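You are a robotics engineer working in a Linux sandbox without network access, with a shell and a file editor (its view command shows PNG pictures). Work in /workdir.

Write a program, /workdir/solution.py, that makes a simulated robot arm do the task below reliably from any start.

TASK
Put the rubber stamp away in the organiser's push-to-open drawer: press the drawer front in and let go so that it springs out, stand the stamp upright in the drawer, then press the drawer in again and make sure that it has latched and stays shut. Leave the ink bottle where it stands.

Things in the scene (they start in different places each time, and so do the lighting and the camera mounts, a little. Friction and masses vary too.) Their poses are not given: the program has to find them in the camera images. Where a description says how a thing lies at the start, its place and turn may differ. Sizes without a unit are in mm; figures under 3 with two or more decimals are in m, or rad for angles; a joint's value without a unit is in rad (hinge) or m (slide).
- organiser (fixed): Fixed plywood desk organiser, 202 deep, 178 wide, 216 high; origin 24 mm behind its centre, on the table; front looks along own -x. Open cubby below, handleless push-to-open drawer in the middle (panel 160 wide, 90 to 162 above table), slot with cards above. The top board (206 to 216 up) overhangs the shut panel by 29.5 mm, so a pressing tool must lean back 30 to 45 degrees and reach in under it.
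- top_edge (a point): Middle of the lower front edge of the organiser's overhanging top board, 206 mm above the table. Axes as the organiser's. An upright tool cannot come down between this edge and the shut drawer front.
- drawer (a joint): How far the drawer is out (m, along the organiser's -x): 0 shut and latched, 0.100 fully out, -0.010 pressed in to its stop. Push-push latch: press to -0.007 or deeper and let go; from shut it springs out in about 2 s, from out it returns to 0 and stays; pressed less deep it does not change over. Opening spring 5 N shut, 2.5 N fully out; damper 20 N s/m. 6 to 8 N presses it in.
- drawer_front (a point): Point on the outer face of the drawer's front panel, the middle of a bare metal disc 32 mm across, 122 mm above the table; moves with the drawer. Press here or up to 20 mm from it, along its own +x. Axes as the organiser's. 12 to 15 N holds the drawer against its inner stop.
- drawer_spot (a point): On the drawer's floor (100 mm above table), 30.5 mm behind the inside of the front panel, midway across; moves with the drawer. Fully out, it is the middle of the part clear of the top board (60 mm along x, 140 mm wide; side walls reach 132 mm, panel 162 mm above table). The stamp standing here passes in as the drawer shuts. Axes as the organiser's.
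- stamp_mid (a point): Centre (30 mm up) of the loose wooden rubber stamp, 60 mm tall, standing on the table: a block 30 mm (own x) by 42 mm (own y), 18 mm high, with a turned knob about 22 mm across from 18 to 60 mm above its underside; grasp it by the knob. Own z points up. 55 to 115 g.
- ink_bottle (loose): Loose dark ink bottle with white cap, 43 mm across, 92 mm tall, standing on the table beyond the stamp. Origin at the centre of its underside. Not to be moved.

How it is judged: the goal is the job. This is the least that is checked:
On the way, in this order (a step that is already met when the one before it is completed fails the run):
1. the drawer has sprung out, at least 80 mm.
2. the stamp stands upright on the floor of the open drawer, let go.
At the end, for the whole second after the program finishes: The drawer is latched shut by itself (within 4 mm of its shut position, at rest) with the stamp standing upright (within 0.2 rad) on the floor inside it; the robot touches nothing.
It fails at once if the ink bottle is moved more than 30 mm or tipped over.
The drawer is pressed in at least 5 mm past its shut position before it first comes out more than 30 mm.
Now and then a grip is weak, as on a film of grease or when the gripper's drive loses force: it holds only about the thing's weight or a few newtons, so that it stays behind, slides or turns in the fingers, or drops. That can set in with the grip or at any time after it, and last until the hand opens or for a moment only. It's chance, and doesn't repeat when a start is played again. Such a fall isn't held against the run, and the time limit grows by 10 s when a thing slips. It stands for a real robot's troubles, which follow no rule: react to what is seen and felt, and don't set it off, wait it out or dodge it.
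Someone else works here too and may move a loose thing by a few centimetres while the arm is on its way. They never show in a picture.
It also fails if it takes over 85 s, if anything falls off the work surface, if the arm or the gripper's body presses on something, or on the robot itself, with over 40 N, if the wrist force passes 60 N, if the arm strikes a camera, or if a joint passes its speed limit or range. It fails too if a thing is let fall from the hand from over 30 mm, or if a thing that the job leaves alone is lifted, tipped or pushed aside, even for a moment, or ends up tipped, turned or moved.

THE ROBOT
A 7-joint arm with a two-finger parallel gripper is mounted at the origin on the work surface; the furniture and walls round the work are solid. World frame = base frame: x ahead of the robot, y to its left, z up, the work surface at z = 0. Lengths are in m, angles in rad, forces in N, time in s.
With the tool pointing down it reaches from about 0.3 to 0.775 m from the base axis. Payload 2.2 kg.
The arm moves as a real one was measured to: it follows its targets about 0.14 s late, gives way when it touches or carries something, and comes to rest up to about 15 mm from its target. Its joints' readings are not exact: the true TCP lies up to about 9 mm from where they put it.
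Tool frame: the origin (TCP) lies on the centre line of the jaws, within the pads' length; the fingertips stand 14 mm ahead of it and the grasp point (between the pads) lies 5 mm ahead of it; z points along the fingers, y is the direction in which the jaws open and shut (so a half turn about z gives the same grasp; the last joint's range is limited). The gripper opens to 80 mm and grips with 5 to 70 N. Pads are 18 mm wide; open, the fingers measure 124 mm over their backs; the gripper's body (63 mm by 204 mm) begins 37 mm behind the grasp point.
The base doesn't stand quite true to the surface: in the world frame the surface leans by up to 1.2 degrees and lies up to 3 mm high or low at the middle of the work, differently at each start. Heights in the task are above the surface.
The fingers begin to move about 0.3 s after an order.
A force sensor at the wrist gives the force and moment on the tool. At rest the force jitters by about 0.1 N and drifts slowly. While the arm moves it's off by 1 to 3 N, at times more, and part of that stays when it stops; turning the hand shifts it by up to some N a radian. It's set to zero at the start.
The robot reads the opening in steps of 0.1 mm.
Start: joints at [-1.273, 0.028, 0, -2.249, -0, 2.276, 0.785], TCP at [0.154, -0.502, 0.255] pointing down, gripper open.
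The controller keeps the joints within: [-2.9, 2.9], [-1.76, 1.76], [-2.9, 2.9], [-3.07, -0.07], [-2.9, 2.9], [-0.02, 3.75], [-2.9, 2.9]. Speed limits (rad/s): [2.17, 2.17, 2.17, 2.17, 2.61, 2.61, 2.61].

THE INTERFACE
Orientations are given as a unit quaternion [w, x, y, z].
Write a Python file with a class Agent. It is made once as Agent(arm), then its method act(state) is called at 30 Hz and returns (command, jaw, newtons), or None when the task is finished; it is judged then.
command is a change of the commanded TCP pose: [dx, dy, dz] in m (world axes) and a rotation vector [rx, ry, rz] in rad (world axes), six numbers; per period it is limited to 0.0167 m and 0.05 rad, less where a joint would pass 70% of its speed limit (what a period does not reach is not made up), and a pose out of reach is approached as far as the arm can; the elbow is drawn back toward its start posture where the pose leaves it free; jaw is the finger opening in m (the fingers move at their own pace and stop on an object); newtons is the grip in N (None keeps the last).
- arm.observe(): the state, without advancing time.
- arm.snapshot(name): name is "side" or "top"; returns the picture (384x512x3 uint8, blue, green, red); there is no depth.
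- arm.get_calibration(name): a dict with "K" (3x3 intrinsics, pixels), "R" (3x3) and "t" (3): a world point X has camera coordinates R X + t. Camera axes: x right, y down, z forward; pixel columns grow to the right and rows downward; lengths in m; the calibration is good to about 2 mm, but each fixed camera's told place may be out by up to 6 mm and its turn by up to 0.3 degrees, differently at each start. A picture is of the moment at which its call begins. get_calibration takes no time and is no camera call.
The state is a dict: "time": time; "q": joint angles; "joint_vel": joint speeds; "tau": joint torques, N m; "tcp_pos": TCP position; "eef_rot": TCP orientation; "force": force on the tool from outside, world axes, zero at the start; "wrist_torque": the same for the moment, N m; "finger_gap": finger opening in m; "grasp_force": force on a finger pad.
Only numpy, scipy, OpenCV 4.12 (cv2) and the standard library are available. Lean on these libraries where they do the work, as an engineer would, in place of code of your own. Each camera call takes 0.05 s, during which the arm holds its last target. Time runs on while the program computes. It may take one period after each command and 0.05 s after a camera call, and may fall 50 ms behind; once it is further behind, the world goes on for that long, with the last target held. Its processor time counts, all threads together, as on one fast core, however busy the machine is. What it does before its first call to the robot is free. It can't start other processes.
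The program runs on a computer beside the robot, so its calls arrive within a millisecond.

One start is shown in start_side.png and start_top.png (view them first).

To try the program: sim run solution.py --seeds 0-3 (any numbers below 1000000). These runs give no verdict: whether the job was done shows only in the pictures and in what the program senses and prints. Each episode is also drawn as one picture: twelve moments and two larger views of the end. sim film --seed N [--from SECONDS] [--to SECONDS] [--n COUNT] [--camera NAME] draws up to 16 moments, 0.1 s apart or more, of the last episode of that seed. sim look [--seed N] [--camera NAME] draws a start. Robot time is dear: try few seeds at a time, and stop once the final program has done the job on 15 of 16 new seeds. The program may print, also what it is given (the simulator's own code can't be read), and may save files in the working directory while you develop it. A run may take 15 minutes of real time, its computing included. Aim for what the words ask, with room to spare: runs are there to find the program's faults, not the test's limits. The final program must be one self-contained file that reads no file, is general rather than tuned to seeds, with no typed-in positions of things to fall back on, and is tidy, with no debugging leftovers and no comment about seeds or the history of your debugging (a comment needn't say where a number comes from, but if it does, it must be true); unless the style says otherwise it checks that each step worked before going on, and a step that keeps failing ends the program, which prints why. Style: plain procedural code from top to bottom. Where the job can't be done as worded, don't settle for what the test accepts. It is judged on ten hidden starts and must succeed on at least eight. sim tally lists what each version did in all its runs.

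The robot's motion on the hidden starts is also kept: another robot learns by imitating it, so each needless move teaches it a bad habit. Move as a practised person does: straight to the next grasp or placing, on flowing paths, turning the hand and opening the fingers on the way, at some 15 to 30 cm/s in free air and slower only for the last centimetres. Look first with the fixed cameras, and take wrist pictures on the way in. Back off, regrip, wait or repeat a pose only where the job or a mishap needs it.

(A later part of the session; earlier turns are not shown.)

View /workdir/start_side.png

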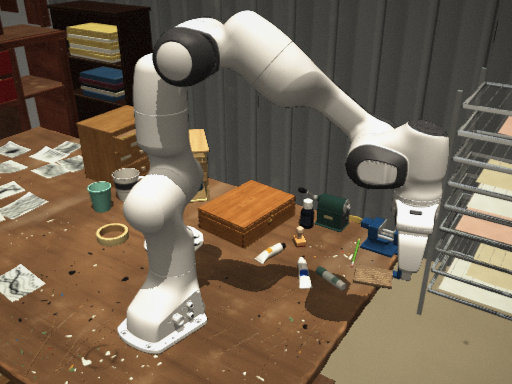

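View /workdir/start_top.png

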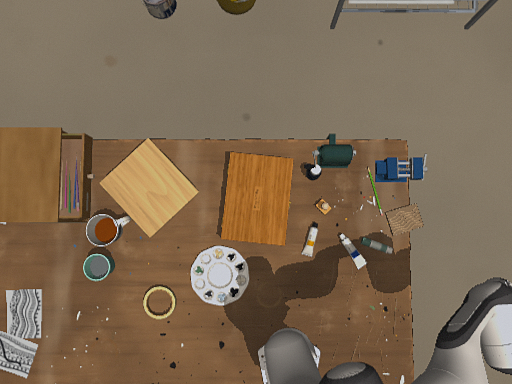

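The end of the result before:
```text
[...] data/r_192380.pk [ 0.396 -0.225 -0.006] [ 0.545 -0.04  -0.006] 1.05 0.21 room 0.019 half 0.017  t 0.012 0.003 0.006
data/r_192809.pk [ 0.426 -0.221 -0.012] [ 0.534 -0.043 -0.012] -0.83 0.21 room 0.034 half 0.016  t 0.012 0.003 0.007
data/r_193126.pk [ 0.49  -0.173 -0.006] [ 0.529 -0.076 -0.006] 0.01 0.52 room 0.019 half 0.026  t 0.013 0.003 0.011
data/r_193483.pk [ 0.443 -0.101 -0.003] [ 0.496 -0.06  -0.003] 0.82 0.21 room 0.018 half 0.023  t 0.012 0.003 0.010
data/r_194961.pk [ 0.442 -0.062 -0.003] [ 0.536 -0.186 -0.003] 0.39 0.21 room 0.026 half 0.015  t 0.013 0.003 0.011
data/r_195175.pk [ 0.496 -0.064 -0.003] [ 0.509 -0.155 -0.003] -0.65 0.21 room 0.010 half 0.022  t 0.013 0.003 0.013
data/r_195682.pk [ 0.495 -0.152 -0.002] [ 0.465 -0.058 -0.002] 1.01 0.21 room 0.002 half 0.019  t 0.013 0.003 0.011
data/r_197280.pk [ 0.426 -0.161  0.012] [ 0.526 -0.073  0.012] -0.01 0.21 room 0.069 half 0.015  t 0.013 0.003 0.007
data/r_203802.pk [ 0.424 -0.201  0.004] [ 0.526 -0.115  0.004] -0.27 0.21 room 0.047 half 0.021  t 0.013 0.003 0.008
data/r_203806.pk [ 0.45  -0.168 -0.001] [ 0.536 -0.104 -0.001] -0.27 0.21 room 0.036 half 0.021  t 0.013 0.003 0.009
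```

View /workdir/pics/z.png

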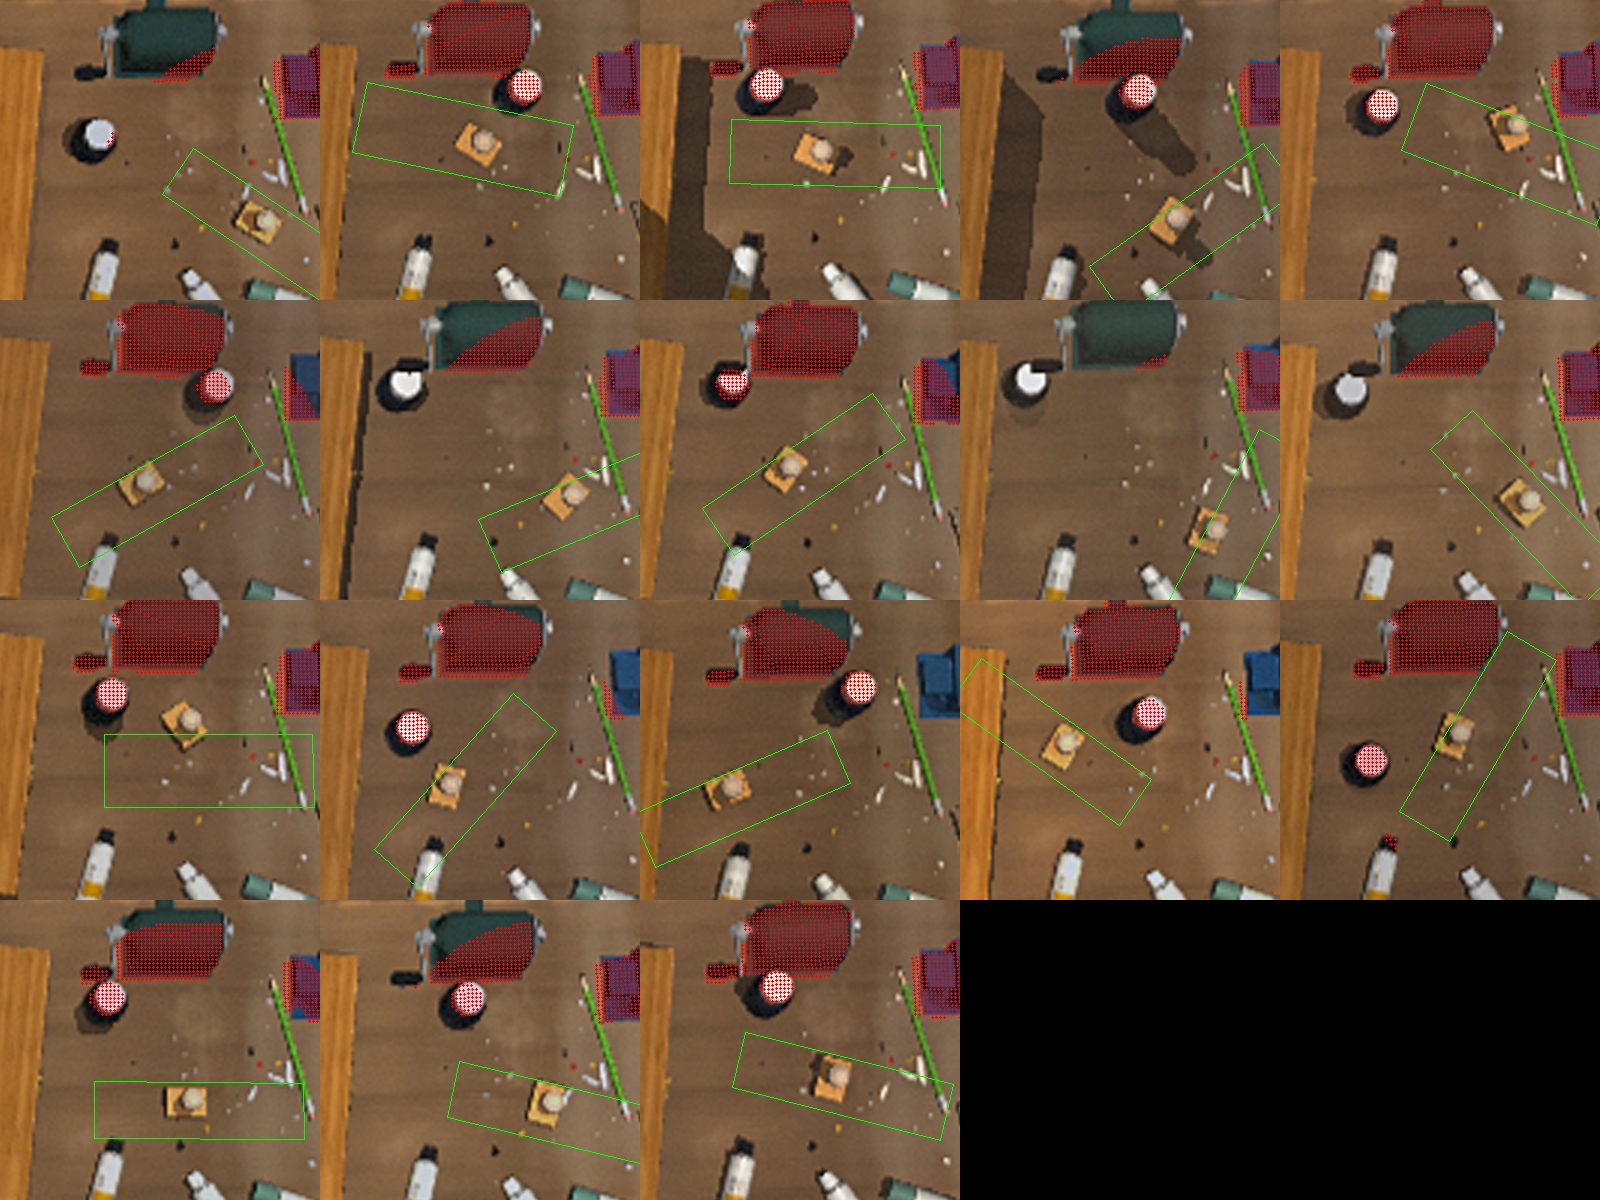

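```bash
cd /workdir && cat solution.py wrap.py > dev.py && sim run dev.py --seeds 18 && sim run dev.py --seeds 7 && sim run dev.py --seeds 10
```

```text
seed 18: ran (24.27 s, 0.21 s of it while the program computed)
  peaks (forces smoothed over 0.04 s; joint_speed as a share of its limit): {'wrist_N': 24.51, 'joint_speed': 0.71}; upsets: ['stamp was moved 35 mm at 8.2 s']
  printed:
    log /workdir/data/r_174773.pk
    short -0.000534650160536408 travel 0.0975 [ 0.5337 -0.1721  0.0019] [0.0023 0.0021 0.0032]
    The stamp has been moved.
    held [ 0.5171 -0.117   0.0019] yaw -0.22 lean 0.52 room 0.001 half 0.022 0.021033000000000003 [ 0.0014  0.0002 -0.0015]
    placed 0.8228440083230002 [ 0.0039 -0.0036  0.1   ]
    The stamp is put away and the drawer has latched.
seed 18 drawn, picture: /workdir/pics/film_37_18.png
1 run
seed 7: ran (21.55 s, 0.15 s of it while the program computed)
  peaks (forces smoothed over 0.04 s; joint_speed as a share of its limit): {'wrist_N': 17.69, 'joint_speed': 0.57}
  printed:
    log /workdir/data/r_195682.pk
    short -0.00014545933351294747 travel 0.0995 [ 0.4651 -0.0582 -0.0019] [-0.0001 -0.0044  0.0023]
    held [ 0.4951 -0.1522 -0.0019] yaw 1.01 lean 0.21 room 0.002 half 0.019 0.021156 [ 0.0014 -0.0005 -0.0016]
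    placed 0.8797837441559221 [ 0.0006 -0.0068  0.1   ]
    The stamp is put away and the drawer has latched.
seed 7 drawn, picture: /workdir/pics/film_38_7.png
1 run
seed 10: ran (21.58 s, 0.15 s of it while the program computed)
  peaks (forces smoothed over 0.04 s; joint_speed as a share of its limit): {'wrist_N': 17.1, 'joint_speed': 0.63}
  printed:
    log /workdir/data/r_179629.pk
    short 0.002913271189568641 travel 0.0995 [ 0.5196 -0.0686  0.0005] [ 0.0008 -0.002   0.0015]
    held [ 0.5016 -0.2106  0.0005] yaw -0.40 lean 0.52 room 0.006 half 0.026 0.02091 [ 0.0018 -0.0003 -0.0003]
    placed 0.8626530142378084 [ 0.004  -0.0047  0.1   ]
    The stamp is put away and the drawer has latched.
seed 10 drawn, picture: /workdir/pics/film_39_10.png
1 run
```

View /workdir/pics/film_37_18.png

```bash
cd /workdir && cat pl.py; python3 pl.py 174773 7 24 0.2
```

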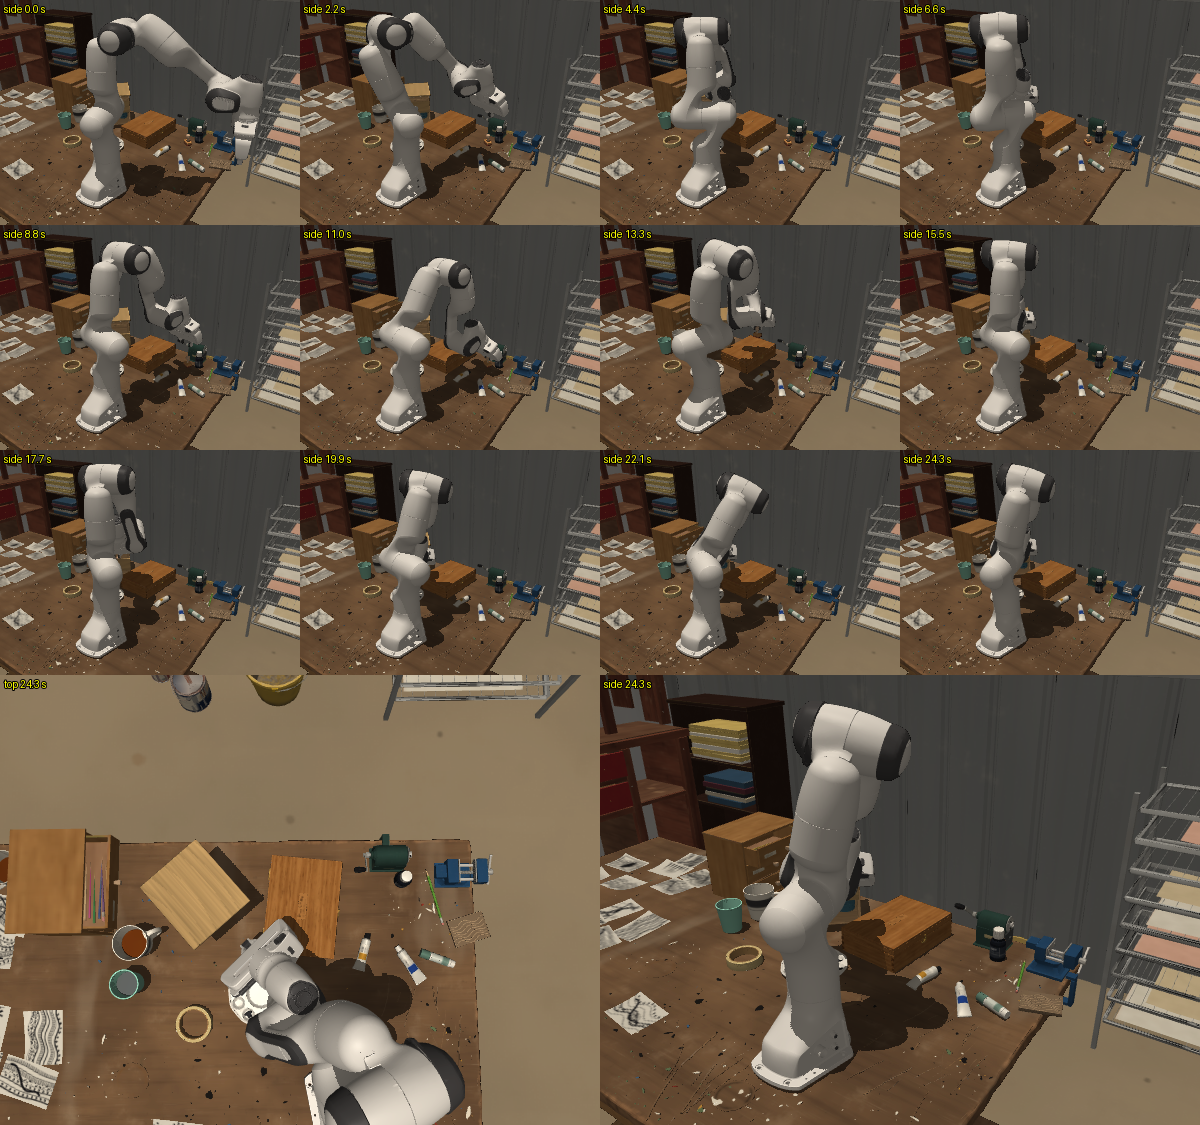

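```text
import sys,numpy as np
from rd import *
np.set_printoptions(precision=1,suppress=True,linewidth=200,sign=' ',floatmode='fixed')
log,snaps=read(sys.argv[1]);info=log[-1]['info']
a,b,k=float(sys.argv[2]),float(sys.argv[3]),int(sys.argv[4])
y=info['yaw'];M=np.array([[np.cos(y),np.sin(y),0],[-np.sin(y),np.cos(y),0],[0,0,1]])
T=np.array([l['time'] for l in log]);Rf=np.array([l['ref'] for l in log]);VM=np.array([2.17]*4+[2.61]*3)
f=lambda v,n=4:' '.join('%*.0f'%(n,x) for x in v)
for i in range(1,len(log),k):
    l=log[i];due=np.array([np.interp(l['time']-.175,T,c) for c in Rf.T])
    if a<=l['time']<=b: print('%.2f %-7s'%(l['time'],l['tag'][:20]),'p',f(M@(l['tcp_pos']-info['edge'])*1e3),'e',f(M@(due[:3]-l['tcp_pos'])*1e3,3),'tr',f(M@l['trim'][:3]*1e3,3),f(l['trim'][3:]*57.3,2),'v%3.0f'%(100*np.linalg.norm(l['tcp_pos']-log[i-1]['tcp_pos'])/(T[i]-T[i-1])),'F',M@l['force'],'g %.1f %.1f q5 %.1f jv %.2f'%(l['finger_gap']*1e3,l['grasp_force'],l['q'][4],np.abs(l['joint_vel']/VM).max()))
Traceback (most recent call last):
  File "/workdir/pl.py", line 5, in <module>
    a,b,k=float(sys.argv[2]),float(sys.argv[3]),int(sys.argv[4])
                                                ~~~^^^^^^^^^^^^^
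ValueError: invalid literal for int() with base 10: '0.2'
```

```bash
cd /workdir && python3 pl.py 174773 7 24.5 5; echo; python3 pl.py 179629 9 18 6
```

```text
7.09 reach_over_stamp/fol p  -91  -60  203 e  -2  -2   0 tr  -1   3   2  1 -0  0 v  9 F [-0.0 -1.1 -0.7] g 44.3 0.0 q5 1.4 jv 0.59
7.26 reach_over_stamp/fol p -100  -78  207 e  -2  -2  -0 tr  -2   3   2  0 -0  0 v 14 F [-0.4 -1.3  0.3] g 46.0 0.0 q5 1.2 jv 0.52
7.42 reach_over_stamp/fol p -112 -100  210 e   0  -2  -1 tr  -2   2   2  0 -0  0 v 17 F [ 0.4 -0.7 -0.0] g 46.0 0.0 q5 1.0 jv 0.56
7.59 reach_over_stamp/fol p -125 -129  213 e   1  -1  -2 tr  -2   2   1  0 -0  0 v 21 F [ 0.6 -1.4 -0.0] g 46.0 0.0 q5 0.8 jv 0.58
7.76 reach_over_stamp/fol p -141 -165  212 e   2  -1  -1 tr  -1   1   0  0 -0 -0 v 25 F [ 0.4 -1.1 -0.3] g 46.0 0.0 q5 0.6 jv 0.48
7.92 reach_over_stamp/fol p -156 -204  209 e   1  -0  -0 tr  -1   1   0  0 -0 -0 v 24 F [-0.4 -2.3  0.0] g 46.0 0.0 q5 0.5 jv 0.35
8.09 reach_over_stamp/fol p -170 -240  203 e   0  -0   1 tr  -1   1   1  0 -0 -0 v 23 F [-0.1 -0.9 -0.7] g 46.0 0.0 q5 0.4 jv 0.30
8.31 reach_over_stamp/fol p -185 -281  192 e  -3  -6   0 tr  -1  -0   1  0 -0 -0 v 20 F [-0.8 -0.3 -0.3] g 46.0 0.0 q5 0.2 jv 0.30
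8.59 pick_up/follow p -206 -331  171 e   0  -4  -2 tr  -1  -2   0  0 -0 -0 v 14 F [-0.1 -0.9 -0.7] g 46.0 0.0 q5 0.1 jv 0.18
8.76 pick_up/follow p -208 -353  159 e   0   3   0 tr  -1  -1   0  0 -0 -0 v 15 F [-0.7 -1.3 -0.1] g 46.0 0.0 q5 0.0 jv 0.27
8.93 pick_up/follow p -203 -367  145 e   1   3   2 tr  -1  -0   1  0  0 -0 v 11 F [-0.7 -1.5 -0.5] g 46.0 0.0 q5 0.0 jv 0.38
9.09 pick_up/follow p -194 -375  134 e   1   3   3 tr  -1   1   2  0  0 -0 v  9 F [-0.5 -0.8  0.5] g 46.0 0.0 q5 0.0 jv 0.37
9.31 pick_up/grip/follow p -187 -376  113 e   1  -2   2 tr  -0   1   3  0 -0 -0 v 11 F [ 0.3 -0.9 -0.4] g 46.0 0.0 q5 0.0 jv 0.17
9.47 pick_up/grip/follow p -185 -378  100 e  -0  -1   4 tr  -0   0   3  0 -0 -0 v  7 F [-0.2 -0.9 -0.6] g 46.0 0.0 q5 0.0 jv 0.10
9.64 pick_up/grip/follow p -185 -379   93 e  -1   1   4 tr  -0   1   5  0 -0 -0 v  3 F [-0.0 -1.6  0.1] g 46.0 0.0 q5 0.0 jv 0.05
9.81 pick_up/grip/follow p -185 -379   89 e  -0   1   1 tr  -0   1   5  0 -0 -0 v  3 F [-0.0 -1.1 -0.3] g 46.0 0.0 q5 0.0 jv 0.04
9.97 pick_up/grip/follow p -186 -379   83 e   0   0  -0 tr  -1   1   5  0 -1 -0 v  4 F [ 0.1 -1.2  0.2] g 46.0 0.0 q5 0.0 jv 0.06
10.14 pick_up/grip/follow p -186 -378   76 e   0   0   0 tr  -0   1   5  0 -1  0 v  5 F [-0.5 -1.1  0.3] g 46.0 0.0 q5 0.0 jv 0.07
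10.31 pick_up/grip/follow p -186 -378   68 e   0   0   1 tr  -0   1   6  0 -1  0 v  4 F [-0.5 -1.1 -0.5] g 46.0 0.0 q5 0.0 jv 0.07
10.47 pick_up/grip/follow p -186 -378   61 e   0   0   0 tr  -0   1   6  0 -1  0 v  4 F [-0.0 -1.4 -0.3] g 46.0 0.0 q5 0.0 jv 0.06
10.64 pick_up/grip/wait p -186 -378   55 e   0   0  -0 tr  -0   1   6  0 -1  0 v  3 F [-0.2 -0.9 -0.5] g 46.0 0.0 q5 0.0 jv 0.04
10.81 pick_up/grip/wait p -186 -379   53 e  -0   1   2 tr  -0   1   6  0 -1  0 v  0 F [-0.2 -1.3 -0.4] g 36.8 0.0 q5 0.0 jv 0.01
10.97 stand_in_drawer/set_ p -185 -379   54 e  -1   1   1 tr  -1   2   7  0 -1  0 v  1 F [ 0.0 -1.2 -0.9] g 21.0 30.1 q5 0.0 jv 0.01
11.14 stand_in_drawer/set_ p -184 -379   54 e  -1   1   1 tr  -1   2   7  0 -1  0 v  2 F [ 0.0 -1.4 -2.2] g 20.8 30.0 q5 0.0 jv 0.03
11.31 stand_in_drawer/set_ p -184 -379   66 e  -1   1   2 tr  -1   2   8  1 -1  0 v 11 F [-0.4 -1.1 -2.1] g 20.8 30.0 q5 -0.0 jv 0.19
11.47 stand_in_drawer/set_ p -182 -379   96 e  -4   1   1 tr  -2   3   8  1 -0  0 v 23 F [ 0.1 -1.0 -1.6] g 20.8 30.0 q5 -0.0 jv 0.34
11.64 stand_in_drawer/set_ p -181 -379  138 e  -4   2  -2 tr  -4   3   8  0 -0  0 v 25 F [-0.2 -1.3 -0.4] g 20.8 30.0 q5 -0.0 jv 0.37
11.81 stand_in_drawer/set_ p -181 -371  172 e  -1  -2  -7 tr  -5   3   6  0 -0  0 v 17 F [ 0.8 -1.0 -0.5] g 20.8 30.0 q5 -0.1 jv 0.25
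11.97 stand_in_drawer/set_ p -180 -357  184 e   2  -5  -7 tr  -4   2   4  0 -0 -0 v  9 F [-0.1 -1.1 -0.4] g 20.8 30.0 q5 -0.1 jv 0.35
12.14 stand_in_drawer/set_ p -174 -346  184 e   1  -7  -3 tr  -4   0   2  0 -0 -0 v  8 F [-0.2 -1.4 -1.8] g 20.8 30.0 q5 -0.2 jv 0.51
12.31 stand_in_drawer/set_ p -166 -336  185 e  -0  -4  -1 tr  -4  -2   2  0  0 -0 v  8 F [-0.7 -1.6 -2.0] g 20.8 30.0 q5 -0.3 jv 0.64
12.47 stand_in_drawer/set_ p -160 -325  188 e   0  -1  -1 tr  -4  -2   1 -0  0 -0 v  8 F [-0.3 -1.4 -1.4] g 20.8 30.0 q5 -0.4 jv 0.56
12.64 stand_in_drawer/set_ p -155 -311  187 e   3  -1   2 tr  -3  -3   2 -0 -0 -0 v 10 F [-0.6 -1.4 -1.3] g 20.8 30.0 q5 -0.5 jv 0.60
12.81 stand_in_drawer/set_ p -148 -295  188 e   4  -1   4 tr  -2  -3   3 -0 -0 -0 v 10 F [-0.5 -2.0 -1.9] g 20.8 30.0 q5 -0.6 jv 0.60
12.97 stand_in_drawer/set_ p -140 -280  192 e   5   3   4 tr  -0  -3   4 -0 -0  0 v 12 F [-1.0 -1.3 -1.2] g 20.8 30.0 q5 -0.6 jv 0.56
13.14 stand_in_drawer/set_ p -128 -258  197 e   6   6   5 tr   1  -1   6 -0 -1  1 v 18 F [-1.2 -2.2 -1.0] g 20.8 30.0 q5 -0.7 jv 0.50
13.31 stand_in_drawer/set_ p -108 -221  205 e   2   2   6 tr   3   1   8 -0 -1  1 v 32 F [ 1.1 -2.4 -1.4] g 20.8 30.0 q5 -0.8 jv 0.39
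13.47 stand_in_drawer/set_ p  -86 -180  221 e  -3  -4   1 tr   2  -0   9  0 -1  1 v 24 F [ 0.8 -0.4 -0.4] g 20.8 30.0 q5 -0.9 jv 0.23
13.64 stand_in_drawer/set_ p  -73 -151  234 e  -1   2  -3 tr   1  -1   8  0 -1  1 v 21 F [ 0.0 -2.2 -0.1] g 20.8 30.0 q5 -0.9 jv 0.18
13.81 stand_in_drawer/set_ p  -59 -112  242 e   1   1  -3 tr   2   0   7  0 -1  1 v 27 F [-0.4 -2.0 -0.6] g 20.8 30.0 q5 -0.9 jv 0.17
13.97 stand_in_drawer/set_ p  -46  -70  246 e   0  -2  -2 tr   2   0   6  0 -1  1 v 26 F [ 0.9 -1.2 -0.6] g 20.8 30.0 q5 -0.9 jv 0.16
14.14 stand_in_drawer/set_ p  -38  -35  243 e   1  -4   0 tr   2  -1   6 -0 -1  1 v 18 F [-0.3 -0.5 -0.5] g 20.8 30.0 q5 -0.9 jv 0.22
14.31 stand_in_drawer/set_ p  -34  -17  233 e   2  -1   1 tr   3  -2   6 -0 -1  1 v 11 F [ 0.3 -0.8 -0.3] g 20.8 30.0 q5 -0.9 jv 0.23
14.47 stand_in_drawer/set_ p  -33  -13  213 e   2   1  -2 tr   3  -2   6 -0 -1  1 v 16 F [ 0.2 -1.8 -0.6] g 20.8 30.0 q5 -0.9 jv 0.42
14.64 stand_in_drawer/set_ p  -34  -13  189 e   3   2  -0 tr   4  -1   6 -0 -1  1 v 10 F [-0.4 -1.2 -2.3] g 20.8 30.0 q5 -0.7 jv 0.63
14.81 stand_in_drawer/set_ p  -30  -12  184 e  -2   1  -5 tr   4  -1   5  0 -1  1 v  4 F [ 0.3 -1.1 -1.2] g 20.8 30.0 q5 -0.5 jv 0.67
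14.97 stand_in_drawer/set_ p  -27  -15  183 e  -4   4 -11 tr   4  -1   5  0 -1  1 v  3 F [ 0.1 -1.8 -1.2] g 20.8 30.0 q5 -0.3 jv 0.64
15.14 stand_in_drawer/set_ p  -27  -17  178 e  -5   6 -13 tr   4  -1   5  0 -1  1 v  4 F [ 0.6 -2.0 -1.1] g 20.8 30.0 q5 -0.2 jv 0.67
15.31 stand_in_drawer/set_ p  -27  -16  170 e  -5   5 -12 tr   4  -1   5  0 -1  1 v  6 F [ 0.6 -2.0 -1.3] g 20.8 30.0 q5 -0.0 jv 0.59
15.47 stand_in_drawer/set_ p  -28  -13  160 e  -3   2  -9 tr   4  -1   5  0 -1  1 v  6 F [-0.2 -1.0 -1.0] g 20.8 30.0 q5 0.1 jv 0.38
15.64 stand_in_drawer/set_ p  -27  -13  152 e  -4   2  -8 tr   4  -1   5  0 -1  1 v  4 F [-2.3  1.0  7.0] g 20.8 30.0 q5 0.1 jv 0.25
15.81 stand_in_drawer/set_ p  -23  -12  152 e  -8   1 -14 tr   4  -1   5  0 -1  1 v  1 F [-2.6 -0.1  7.1] g 20.8 30.0 q5 0.1 jv 0.13
15.97 stand_in_drawer/set_ p  -22  -12  152 e  -9   1 -14 tr   4  -1   5  0 -1  1 v  0 F [ 0.2 -1.0 -0.1] g 21.9 0.2 q5 0.1 jv 0.07
16.14 stand_in_drawer/foll p  -24  -15  147 e  -7   4  -9 tr   4  -0   5  0 -1  1 v  4 F [ 0.4 -1.9 -0.5] g 36.4 0.0 q5 0.1 jv 0.08
16.31 stand_in_drawer/foll p  -24  -12  146 e  -7   1  -7 tr   1   1   2  0 -1  0 v  5 F [ 0.6 -2.2 -1.3] g 45.6 0.0 q5 0.1 jv 0.27
16.48 stand_in_drawer/foll p  -24   -3  156 e  -8  -8  -5 tr  -1  -1   0  0 -0  0 v  9 F [ 0.9 -0.8 -1.0] g 46.0 0.0 q5 -0.2 jv 0.66
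16.64 stand_in_drawer/foll p  -30   -8  170 e  -4  -3  -1 tr  -3  -3  -1 -0 -0 -0 v 10 F [-0.1 -2.4  0.6] g 46.0 0.0 q5 -0.5 jv 0.71
16.81 stand_in_drawer/foll p  -37   -9  178 e   2  -2  -0 tr  -3  -3  -1  0 -0 -0 v  5 F [-0.1 -1.9 -0.8] g 46.0 0.0 q5 -0.8 jv 0.69
16.98 stand_in_drawer/foll p  -39   -6  181 e   3  -5   3 tr  -2  -5  -0  0  0 -1 v  3 F [ 0.5 -0.7 -0.4] g 46.0 0.0 q5 -1.1 jv 0.68
17.14 stand_in_drawer/foll p  -46   -7  183 e   3  -4  13 tr  -1  -6   2  0  0 -1 v  7 F [ 1.1 -1.3 -0.4] g 46.0 0.0 q5 -1.4 jv 0.71
17.31 stand_in_drawer/foll p  -59   -5  182 e  -4  -4  26 tr  -1  -7   9  1  1 -1 v  8 F [-0.8 -1.9 -0.8] g 46.0 0.0 q5 -1.7 jv 0.67
17.48 stand_in_drawer/foll p  -67   -2  185 e -26  -4  22 tr  -7  -9  18  0  2 -1 v  4 F [-0.0 -1.1 -0.4] g 36.8 0.0 q5 -1.9 jv 0.50
17.64 stand_in_drawer/foll p  -71   -3  186 e -40   1   5 tr -19  -9  22 -0  3 -0 v  5 F [ 1.0 -1.6  0.1] g 20.3 0.0 q5 -2.0 jv 0.06
17.81 stand_in_drawer/foll p  -86   -5  180 e -28   3   4 tr -30  -8  23 -1  5 -0 v 11 F [ 0.6 -1.6 -0.3] g 3.8 0.0 q5 -1.9 jv 0.30
17.98 stand_in_drawer/foll p  -99   -4  175 e -17   2   4 tr -37  -7  25 -1  6  0 v  6 F [-0.3 -2.1 -0.2] g 0.5 0.0 q5 -1.8 jv 0.31
18.14 stand_in_drawer/foll p -104   -1  172 e -14   0   1 tr -42  -7  25 -1  7  0 v  3 F [ 0.5 -1.5  0.7] g 0.5 0.0 q5 -1.7 jv 0.37
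18.31 stand_in_drawer/foll p -108   -2  168 e -11   1  -1 tr -46  -7  25 -1  7  1 v  4 F [-0.1 -1.6 -0.3] g 0.5 0.0 q5 -1.5 jv 0.45
18.48 stand_in_drawer/foll p -111   -3  162 e  -9   3  -1 tr -49  -6  25 -1  8  1 v  5 F [ 0.5 -1.8 -0.1] g 0.5 0.0 q5 -1.3 jv 0.51
18.64 stand_in_drawer/foll p -113   -3  153 e  -7   2   1 tr -52  -5  25 -1  8  1 v  6 F [ 0.3 -2.5 -0.1] g 0.5 0.0 q5 -1.1 jv 0.53
18.81 stand_in_drawer/foll p -114   -0  143 e  -6   0   2 tr -54  -5  25 -2  9  1 v  5 F [ 0.2 -1.4 -0.5] g 0.5 0.0 q5 -0.9 jv 0.54
18.98 stand_in_drawer/foll p -115   -1  135 e  -4   0   0 tr -55  -5  26 -2  9  2 v  5 F [ 0.3 -1.3  0.0] g 0.5 0.0 q5 -0.6 jv 0.51
19.19 shut_drawer/follow p -110    1  123 e   1  -1  -0 tr -56  -5  25 -2  9  2 v  7 F [ 0.4 -1.2 -0.7] g 0.5 0.0 q5 -0.4 jv 0.17
19.36 shut_drawer/follow p -100    0  119 e  -0  -1   3 tr -56  -5  25 -2  9  2 v  9 F [ 0.0 -1.8 -0.7] g 0.5 0.0 q5 -0.4 jv 0.13
19.52 shut_drawer/follow p  -85   -0  118 e  -1  -0   3 tr -56  -5  25 -2  9  2 v  7 F [-3.3 -1.9  2.1] g 0.5 2.0 q5 -0.3 jv 0.10
19.69 shut_drawer/follow p  -75   -1  118 e   3  -0   3 tr -56  -5  25 -2  9  2 v  7 F [-4.7 -0.5  3.6] g 0.5 2.2 q5 -0.3 jv 0.14
19.86 shut_drawer/follow p  -62    0  117 e   4  -1   4 tr -56  -5  25 -2  9  2 v  7 F [-5.0 -2.7  4.6] g 0.5 2.4 q5 -0.2 jv 0.47
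20.02 shut_drawer/follow p  -49    0  118 e   6  -1   3 tr -56  -5  25 -2  9  2 v  8 F [-5.1 -0.6  4.0] g 0.5 2.8 q5 -0.0 jv 0.25
20.19 shut_drawer/follow p  -35    0  118 e   6  -1   2 tr -56  -5  25 -2  9  2 v  9 F [-6.2 -0.6  3.2] g 0.5 3.2 q5 -0.0 jv 0.14
20.36 shut_drawer/follow p  -20    0  118 e   5  -1   2 tr -56  -5  25 -2  9  2 v  9 F [-6.2 -1.1  1.2] g 0.5 3.5 q5 -0.0 jv 0.11
20.52 shut_drawer/follow p   -6    0  118 e   5  -1   1 tr -56  -5  25 -2  9  2 v  8 F [-6.8 -0.0  0.5] g 0.5 3.8 q5 -0.0 jv 0.12
20.69 shut_drawer/press_to p    6   -0  118 e   4  -1   0 tr -56  -5  25 -2  9  2 v  6 F [-6.2  2.2  0.8] g 0.5 3.6 q5 -0.0 jv 0.07
20.86 shut_drawer/press_to p   12   -0  118 e   4  -1   0 tr -56  -5  25 -2  9  2 v  4 F [-6.2  1.8  0.3] g 0.5 3.2 q5 -0.0 jv 0.05
21.02 shut_drawer/press_to p   20   -0  119 e   4  -1   0 tr -56  -5  25 -2  9  2 v  4 F [-6.3  1.9 -0.4] g 0.5 3.3 q5 -0.0 jv 0.06
21.19 shut_drawer/follow p   21    0  118 e   9  -1   1 tr -56  -5  25 -2  9  2 v  0 F [-20.9   1.3  11.3] g 0.5 10.8 q5 -0.0 jv 0.00
21.36 shut_drawer/follow p   20    0  119 e   9  -1   0 tr -56  -5  25 -2  9  2 v  1 F [-4.3  0.0 -1.8] g 0.5 2.4 q5 -0.0 jv 0.01
21.52 shut_drawer/follow p   16   -0  119 e   1  -1  -0 tr -56  -5  25 -2  9  2 v  5 F [-2.3  0.2 -3.2] g 0.5 1.7 q5 -0.0 jv 0.08
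21.69 shut_drawer/follow p    6   -2  123 e  -3   1  -5 tr -56  -5  25 -2  9  2 v  7 F [ 0.7 -1.3 -0.1] g 0.5 0.0 q5 -0.0 jv 0.15
21.86 shut_drawer/follow p   -2   -5  131 e  -9   4 -12 tr -58  -4  23 -2  8  2 v  7 F [ 0.8 -1.5 -0.5] g 0.5 0.0 q5 -0.0 jv 0.21
22.02 shut_drawer/follow p  -16   -7  138 e -10   6 -15 tr -61  -2  18 -2  8  2 v 12 F [ 0.8 -1.8 -1.1] g 0.5 0.0 q5 -0.0 jv 0.29
22.19 shut_drawer/follow p  -35   -5  155 e -14   4 -12 tr -65  -0  14 -2  7  2 v 19 F [-0.1 -2.0 -1.2] g 0.5 0.0 q5 -0.0 jv 0.54
22.36 shut_drawer/follow p  -53   -3  177 e -12   3 -13 tr -68  -1  10 -3  7  2 v 14 F [ 1.0 -0.4  0.7] g 0.5 0.0 q5 -0.1 jv 0.64
22.52 shut_drawer/follow p  -70   -7  180 e  -3   6  -5 tr -68  -1   7 -3  7  2 v  8 F [ 0.2 -1.7  0.1] g 0.5 0.0 q5 -0.2 jv 0.42
22.69 shut_drawer/wait p  -77   -6  182 e  -1   5   1 tr -67  -0   6 -2  7  2 v  3 F [ 0.5 -1.1 -0.2] g 0.5 0.0 q5 -0.2 jv 0.26
22.86 shut_drawer/wait p  -79   -8  183 e  -0   7   2 tr -66   1   7 -2  7  2 v  1 F [ 0.4 -1.7 -0.1] g 0.5 0.0 q5 -0.2 jv 0.05

9.18 pick_up/grip/follow p -301 -384   91 e  -3   0   1 tr   0  -0   5  0 -1 -0 v  3 F [-0.1 -1.1 -0.1] g 46.0 0.0 q5 2.0 jv 0.11
9.38 pick_up/grip/follow p -303 -384   84 e  -1   0  -0 tr  -0  -0   5  0 -1 -0 v  4 F [-0.7 -1.0 -0.1] g 46.0 0.0 q5 2.1 jv 0.08
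9.58 pick_up/grip/follow p -304 -384   75 e  -0   1  -0 tr  -0   0   5  0 -1 -0 v  4 F [-0.4 -0.7 -0.2] g 46.0 0.0 q5 2.1 jv 0.08
9.78 pick_up/grip/follow p -303 -384   67 e  -1   0   0 tr  -1   0   5  0 -1 -0 v  4 F [-0.6 -1.0  0.0] g 46.0 0.0 q5 2.1 jv 0.08
9.98 pick_up/grip/wait p -303 -384   58 e  -1   0   0 tr  -1   0   5  0 -1 -0 v  4 F [-0.2 -0.6 -0.5] g 46.0 0.0 q5 2.1 jv 0.07
10.18 pick_up/grip/wait p -304 -384   54 e   0   1   1 tr  -1   0   5  1 -1 -0 v  1 F [-0.5 -0.8 -0.3] g 39.9 0.0 q5 2.2 jv 0.03
10.38 stand_in_drawer/set_ p -303 -385   55 e  -1   2   0 tr  -1   1   6  1 -1 -0 v  1 F [ 0.1 -1.4 -1.0] g 20.9 30.1 q5 2.2 jv 0.02
10.58 stand_in_drawer/set_ p -304 -386   57 e  -0   2   0 tr  -1   2   6  1 -1 -1 v  2 F [-0.3 -0.9 -2.0] g 20.5 30.0 q5 2.1 jv 0.12
10.78 stand_in_drawer/set_ p -306 -386   75 e   2   2   3 tr  -1   2   7  1 -1 -0 v 16 F [-1.1 -0.4 -1.5] g 20.5 30.0 q5 2.0 jv 0.30
10.98 stand_in_drawer/set_ p -304 -388  120 e   0   4   1 tr  -0   4   7  1 -1 -0 v 25 F [ 0.6 -0.7 -2.1] g 20.5 30.0 q5 1.8 jv 0.52
11.18 stand_in_drawer/set_ p -298 -381  163 e  -3   1  -5 tr  -1   5   6  1 -1 -0 v 18 F [-0.6 -1.6  0.2] g 20.5 30.0 q5 1.5 jv 0.50
11.38 stand_in_drawer/set_ p -287 -362  181 e  -0  -4  -4 tr  -2   4   5  1 -1 -0 v 16 F [-1.5 -1.6 -0.4] g 20.5 30.0 q5 1.3 jv 0.22
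11.58 stand_in_drawer/set_ p -258 -331  185 e  -1  -5   0 tr  -2   2   4  0 -1 -0 v 24 F [-0.5 -1.6 -0.4] g 20.5 30.0 q5 1.3 jv 0.20
11.78 stand_in_drawer/set_ p -225 -299  190 e  -3  -4   1 tr  -3   0   5  0 -1 -0 v 22 F [ 0.8  0.0 -0.6] g 20.5 30.0 q5 1.2 jv 0.17
11.98 stand_in_drawer/set_ p -196 -268  199 e   0  -1  -0 tr  -3  -0   5  0 -1 -0 v 23 F [ 0.4 -1.8 -1.1] g 20.5 30.0 q5 1.1 jv 0.19
12.18 stand_in_drawer/set_ p -165 -235  209 e   1  -0  -1 tr  -3  -0   4  0 -1 -0 v 23 F [ 0.2 -2.2 -1.1] g 20.5 30.0 q5 1.0 jv 0.19
12.38 stand_in_drawer/set_ p -134 -200  218 e   1  -1  -1 tr  -2  -1   4  0 -0 -0 v 24 F [ 0.4 -1.2 -0.6] g 20.5 30.0 q5 0.9 jv 0.15
12.58 stand_in_drawer/set_ p -104 -164  227 e   1  -1  -0 tr  -2  -1   4  0 -0 -0 v 24 F [-0.4 -1.2 -1.2] g 20.5 30.0 q5 0.9 jv 0.12
12.78 stand_in_drawer/set_ p  -74 -127  236 e   0  -0  -0 tr  -2  -1   4  0 -0 -0 v 25 F [ 1.1 -1.9 -0.1] g 20.5 30.0 q5 0.8 jv 0.11
12.98 stand_in_drawer/set_ p  -48  -84  243 e   0   1  -0 tr  -2  -1   4  0 -0  0 v 25 F [ 1.2 -2.5 -0.7] g 20.5 30.0 q5 0.8 jv 0.13
13.18 stand_in_drawer/set_ p  -33  -42  244 e  -0  -1  -0 tr  -2  -2   4  0 -0  0 v 19 F [ 1.4 -0.2 -0.6] g 20.5 30.0 q5 0.7 jv 0.13
13.38 stand_in_drawer/set_ p  -28  -17  232 e   1  -1   1 tr  -2  -2   4  0 -0  0 v 12 F [ 0.9 -0.0  0.4] g 20.5 30.0 q5 0.8 jv 0.27
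13.58 stand_in_drawer/set_ p  -30  -10  206 e   4  -1   0 tr  -0  -2   4  0 -0  0 v 14 F [-0.2 -2.0 -1.0] g 20.5 30.0 q5 1.0 jv 0.51
13.78 stand_in_drawer/set_ p  -28  -10  180 e   2  -1   2 tr   1  -2   5  0 -1 -0 v 11 F [-0.2 -1.2 -1.6] g 20.5 30.0 q5 1.2 jv 0.34
13.98 stand_in_drawer/set_ p  -25  -12  165 e  -2   1   6 tr   1  -3   5  0 -1 -0 v  5 F [ 0.1 -1.0 -1.2] g 20.5 30.0 q5 1.3 jv 0.18
14.18 stand_in_drawer/set_ p  -24  -13  160 e  -2   2   3 tr   1  -3   5  0 -1 -0 v  1 F [-1.8 -0.8  3.3] g 20.5 30.0 q5 1.4 jv 0.18
14.38 stand_in_drawer/set_ p  -23  -12  160 e  -3   2  -2 tr   1  -3   5  0 -1 -0 v  0 F [-2.0 -0.5  2.8] g 20.5 30.0 q5 1.5 jv 0.01
14.58 stand_in_drawer/set_ p  -23  -12  159 e  -3   2  -1 tr   1  -3   5  0 -1 -0 v  1 F [ 0.4 -1.3 -0.1] g 29.8 0.0 q5 1.5 jv 0.02
14.78 stand_in_drawer/foll p  -23  -12  158 e  -4   2   1 tr  -0  -2   5  0 -0 -0 v  1 F [ 0.0 -0.7 -1.2] g 45.1 0.0 q5 1.5 jv 0.07
14.98 stand_in_drawer/foll p  -21  -16  171 e  -6   6   0 tr  -2  -0   5  0 -0 -0 v 11 F [ 0.9 -1.7 -1.1] g 46.0 0.0 q5 1.3 jv 0.53
15.18 stand_in_drawer/foll p  -33  -13  199 e  -6   3  -0 tr  -5   2   6  0 -0 -0 v 17 F [ 1.5 -1.0  0.7] g 46.0 0.0 q5 1.0 jv 0.41
15.38 stand_in_drawer/foll p  -67   -5  213 e  -3  -2  -4 tr  -6   2   4  0 -0 -0 v 21 F [ 0.9 -0.4  1.3] g 44.9 0.0 q5 0.8 jv 0.30
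15.58 stand_in_drawer/foll p -107   -3  201 e   5   1  -2 tr  -6   1   3  0  0 -0 v 20 F [-0.3 -2.2  1.8] g 26.9 0.0 q5 0.8 jv 0.30
15.78 stand_in_drawer/foll p -122   -1  178 e   8   0  -3 tr  -3   1   2 -0  0  0 v 11 F [-0.6 -2.0 -0.2] g 7.0 0.0 q5 1.1 jv 0.63
15.98 stand_in_drawer/foll p -120    2  159 e   3  -2   2 tr  -1   1   2 -0 -0  0 v  9 F [ 0.1 -1.0  0.4] g 0.5 0.0 q5 1.4 jv 0.57
16.18 stand_in_drawer/foll p -118    0  144 e   1   0   3 tr  -0   0   3 -0 -0  0 v  7 F [-0.1 -1.9  0.3] g 0.5 0.0 q5 1.7 jv 0.55
16.38 stand_in_drawer/foll p -115    0  130 e   1   1   1 tr   0   1   4 -0 -0  0 v  7 F [ 0.0 -0.8 -0.1] g 0.5 0.0 q5 1.9 jv 0.48
16.63 shut_drawer/follow p -102   -2  120 e   0   3   2 tr   0   1   4 -0 -0  0 v  7 F [-0.0 -1.0 -0.0] g 0.5 0.0 q5 2.1 jv 0.11
16.83 shut_drawer/follow p  -86   -1  119 e   0   2   2 tr   0   1   4 -0 -0  0 v  6 F [-3.2 -0.4  1.7] g 0.5 1.9 q5 2.1 jv 0.10
17.03 shut_drawer/follow p  -74   -1  119 e   5   1   2 tr   0   1   4 -0 -0  0 v  7 F [-4.1 -0.4  1.2] g 0.5 2.2 q5 2.2 jv 0.08
17.23 shut_drawer/follow p  -58   -1  118 e   7   1   2 tr   0   1   4 -0 -0  0 v  8 F [-4.6 -0.6  1.9] g 0.5 2.6 q5 2.2 jv 0.09
17.43 shut_drawer/follow p  -42   -0  118 e   7   1   2 tr   0   1   4 -0 -0  0 v  8 F [-5.2 -0.9  1.9] g 0.5 2.9 q5 2.2 jv 0.09
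17.63 shut_drawer/follow p  -26   -0  117 e   8   1   2 tr   0   1   4 -0 -0  0 v  8 F [-6.7 -0.1  1.6] g 0.5 3.3 q5 2.3 jv 0.08
17.83 shut_drawer/follow p  -10   -0  117 e   9   0   2 tr   0   1   4 -0 -0  0 v  8 F [-6.5 -0.1  2.8] g 0.5 3.7 q5 2.3 jv 0.08
```

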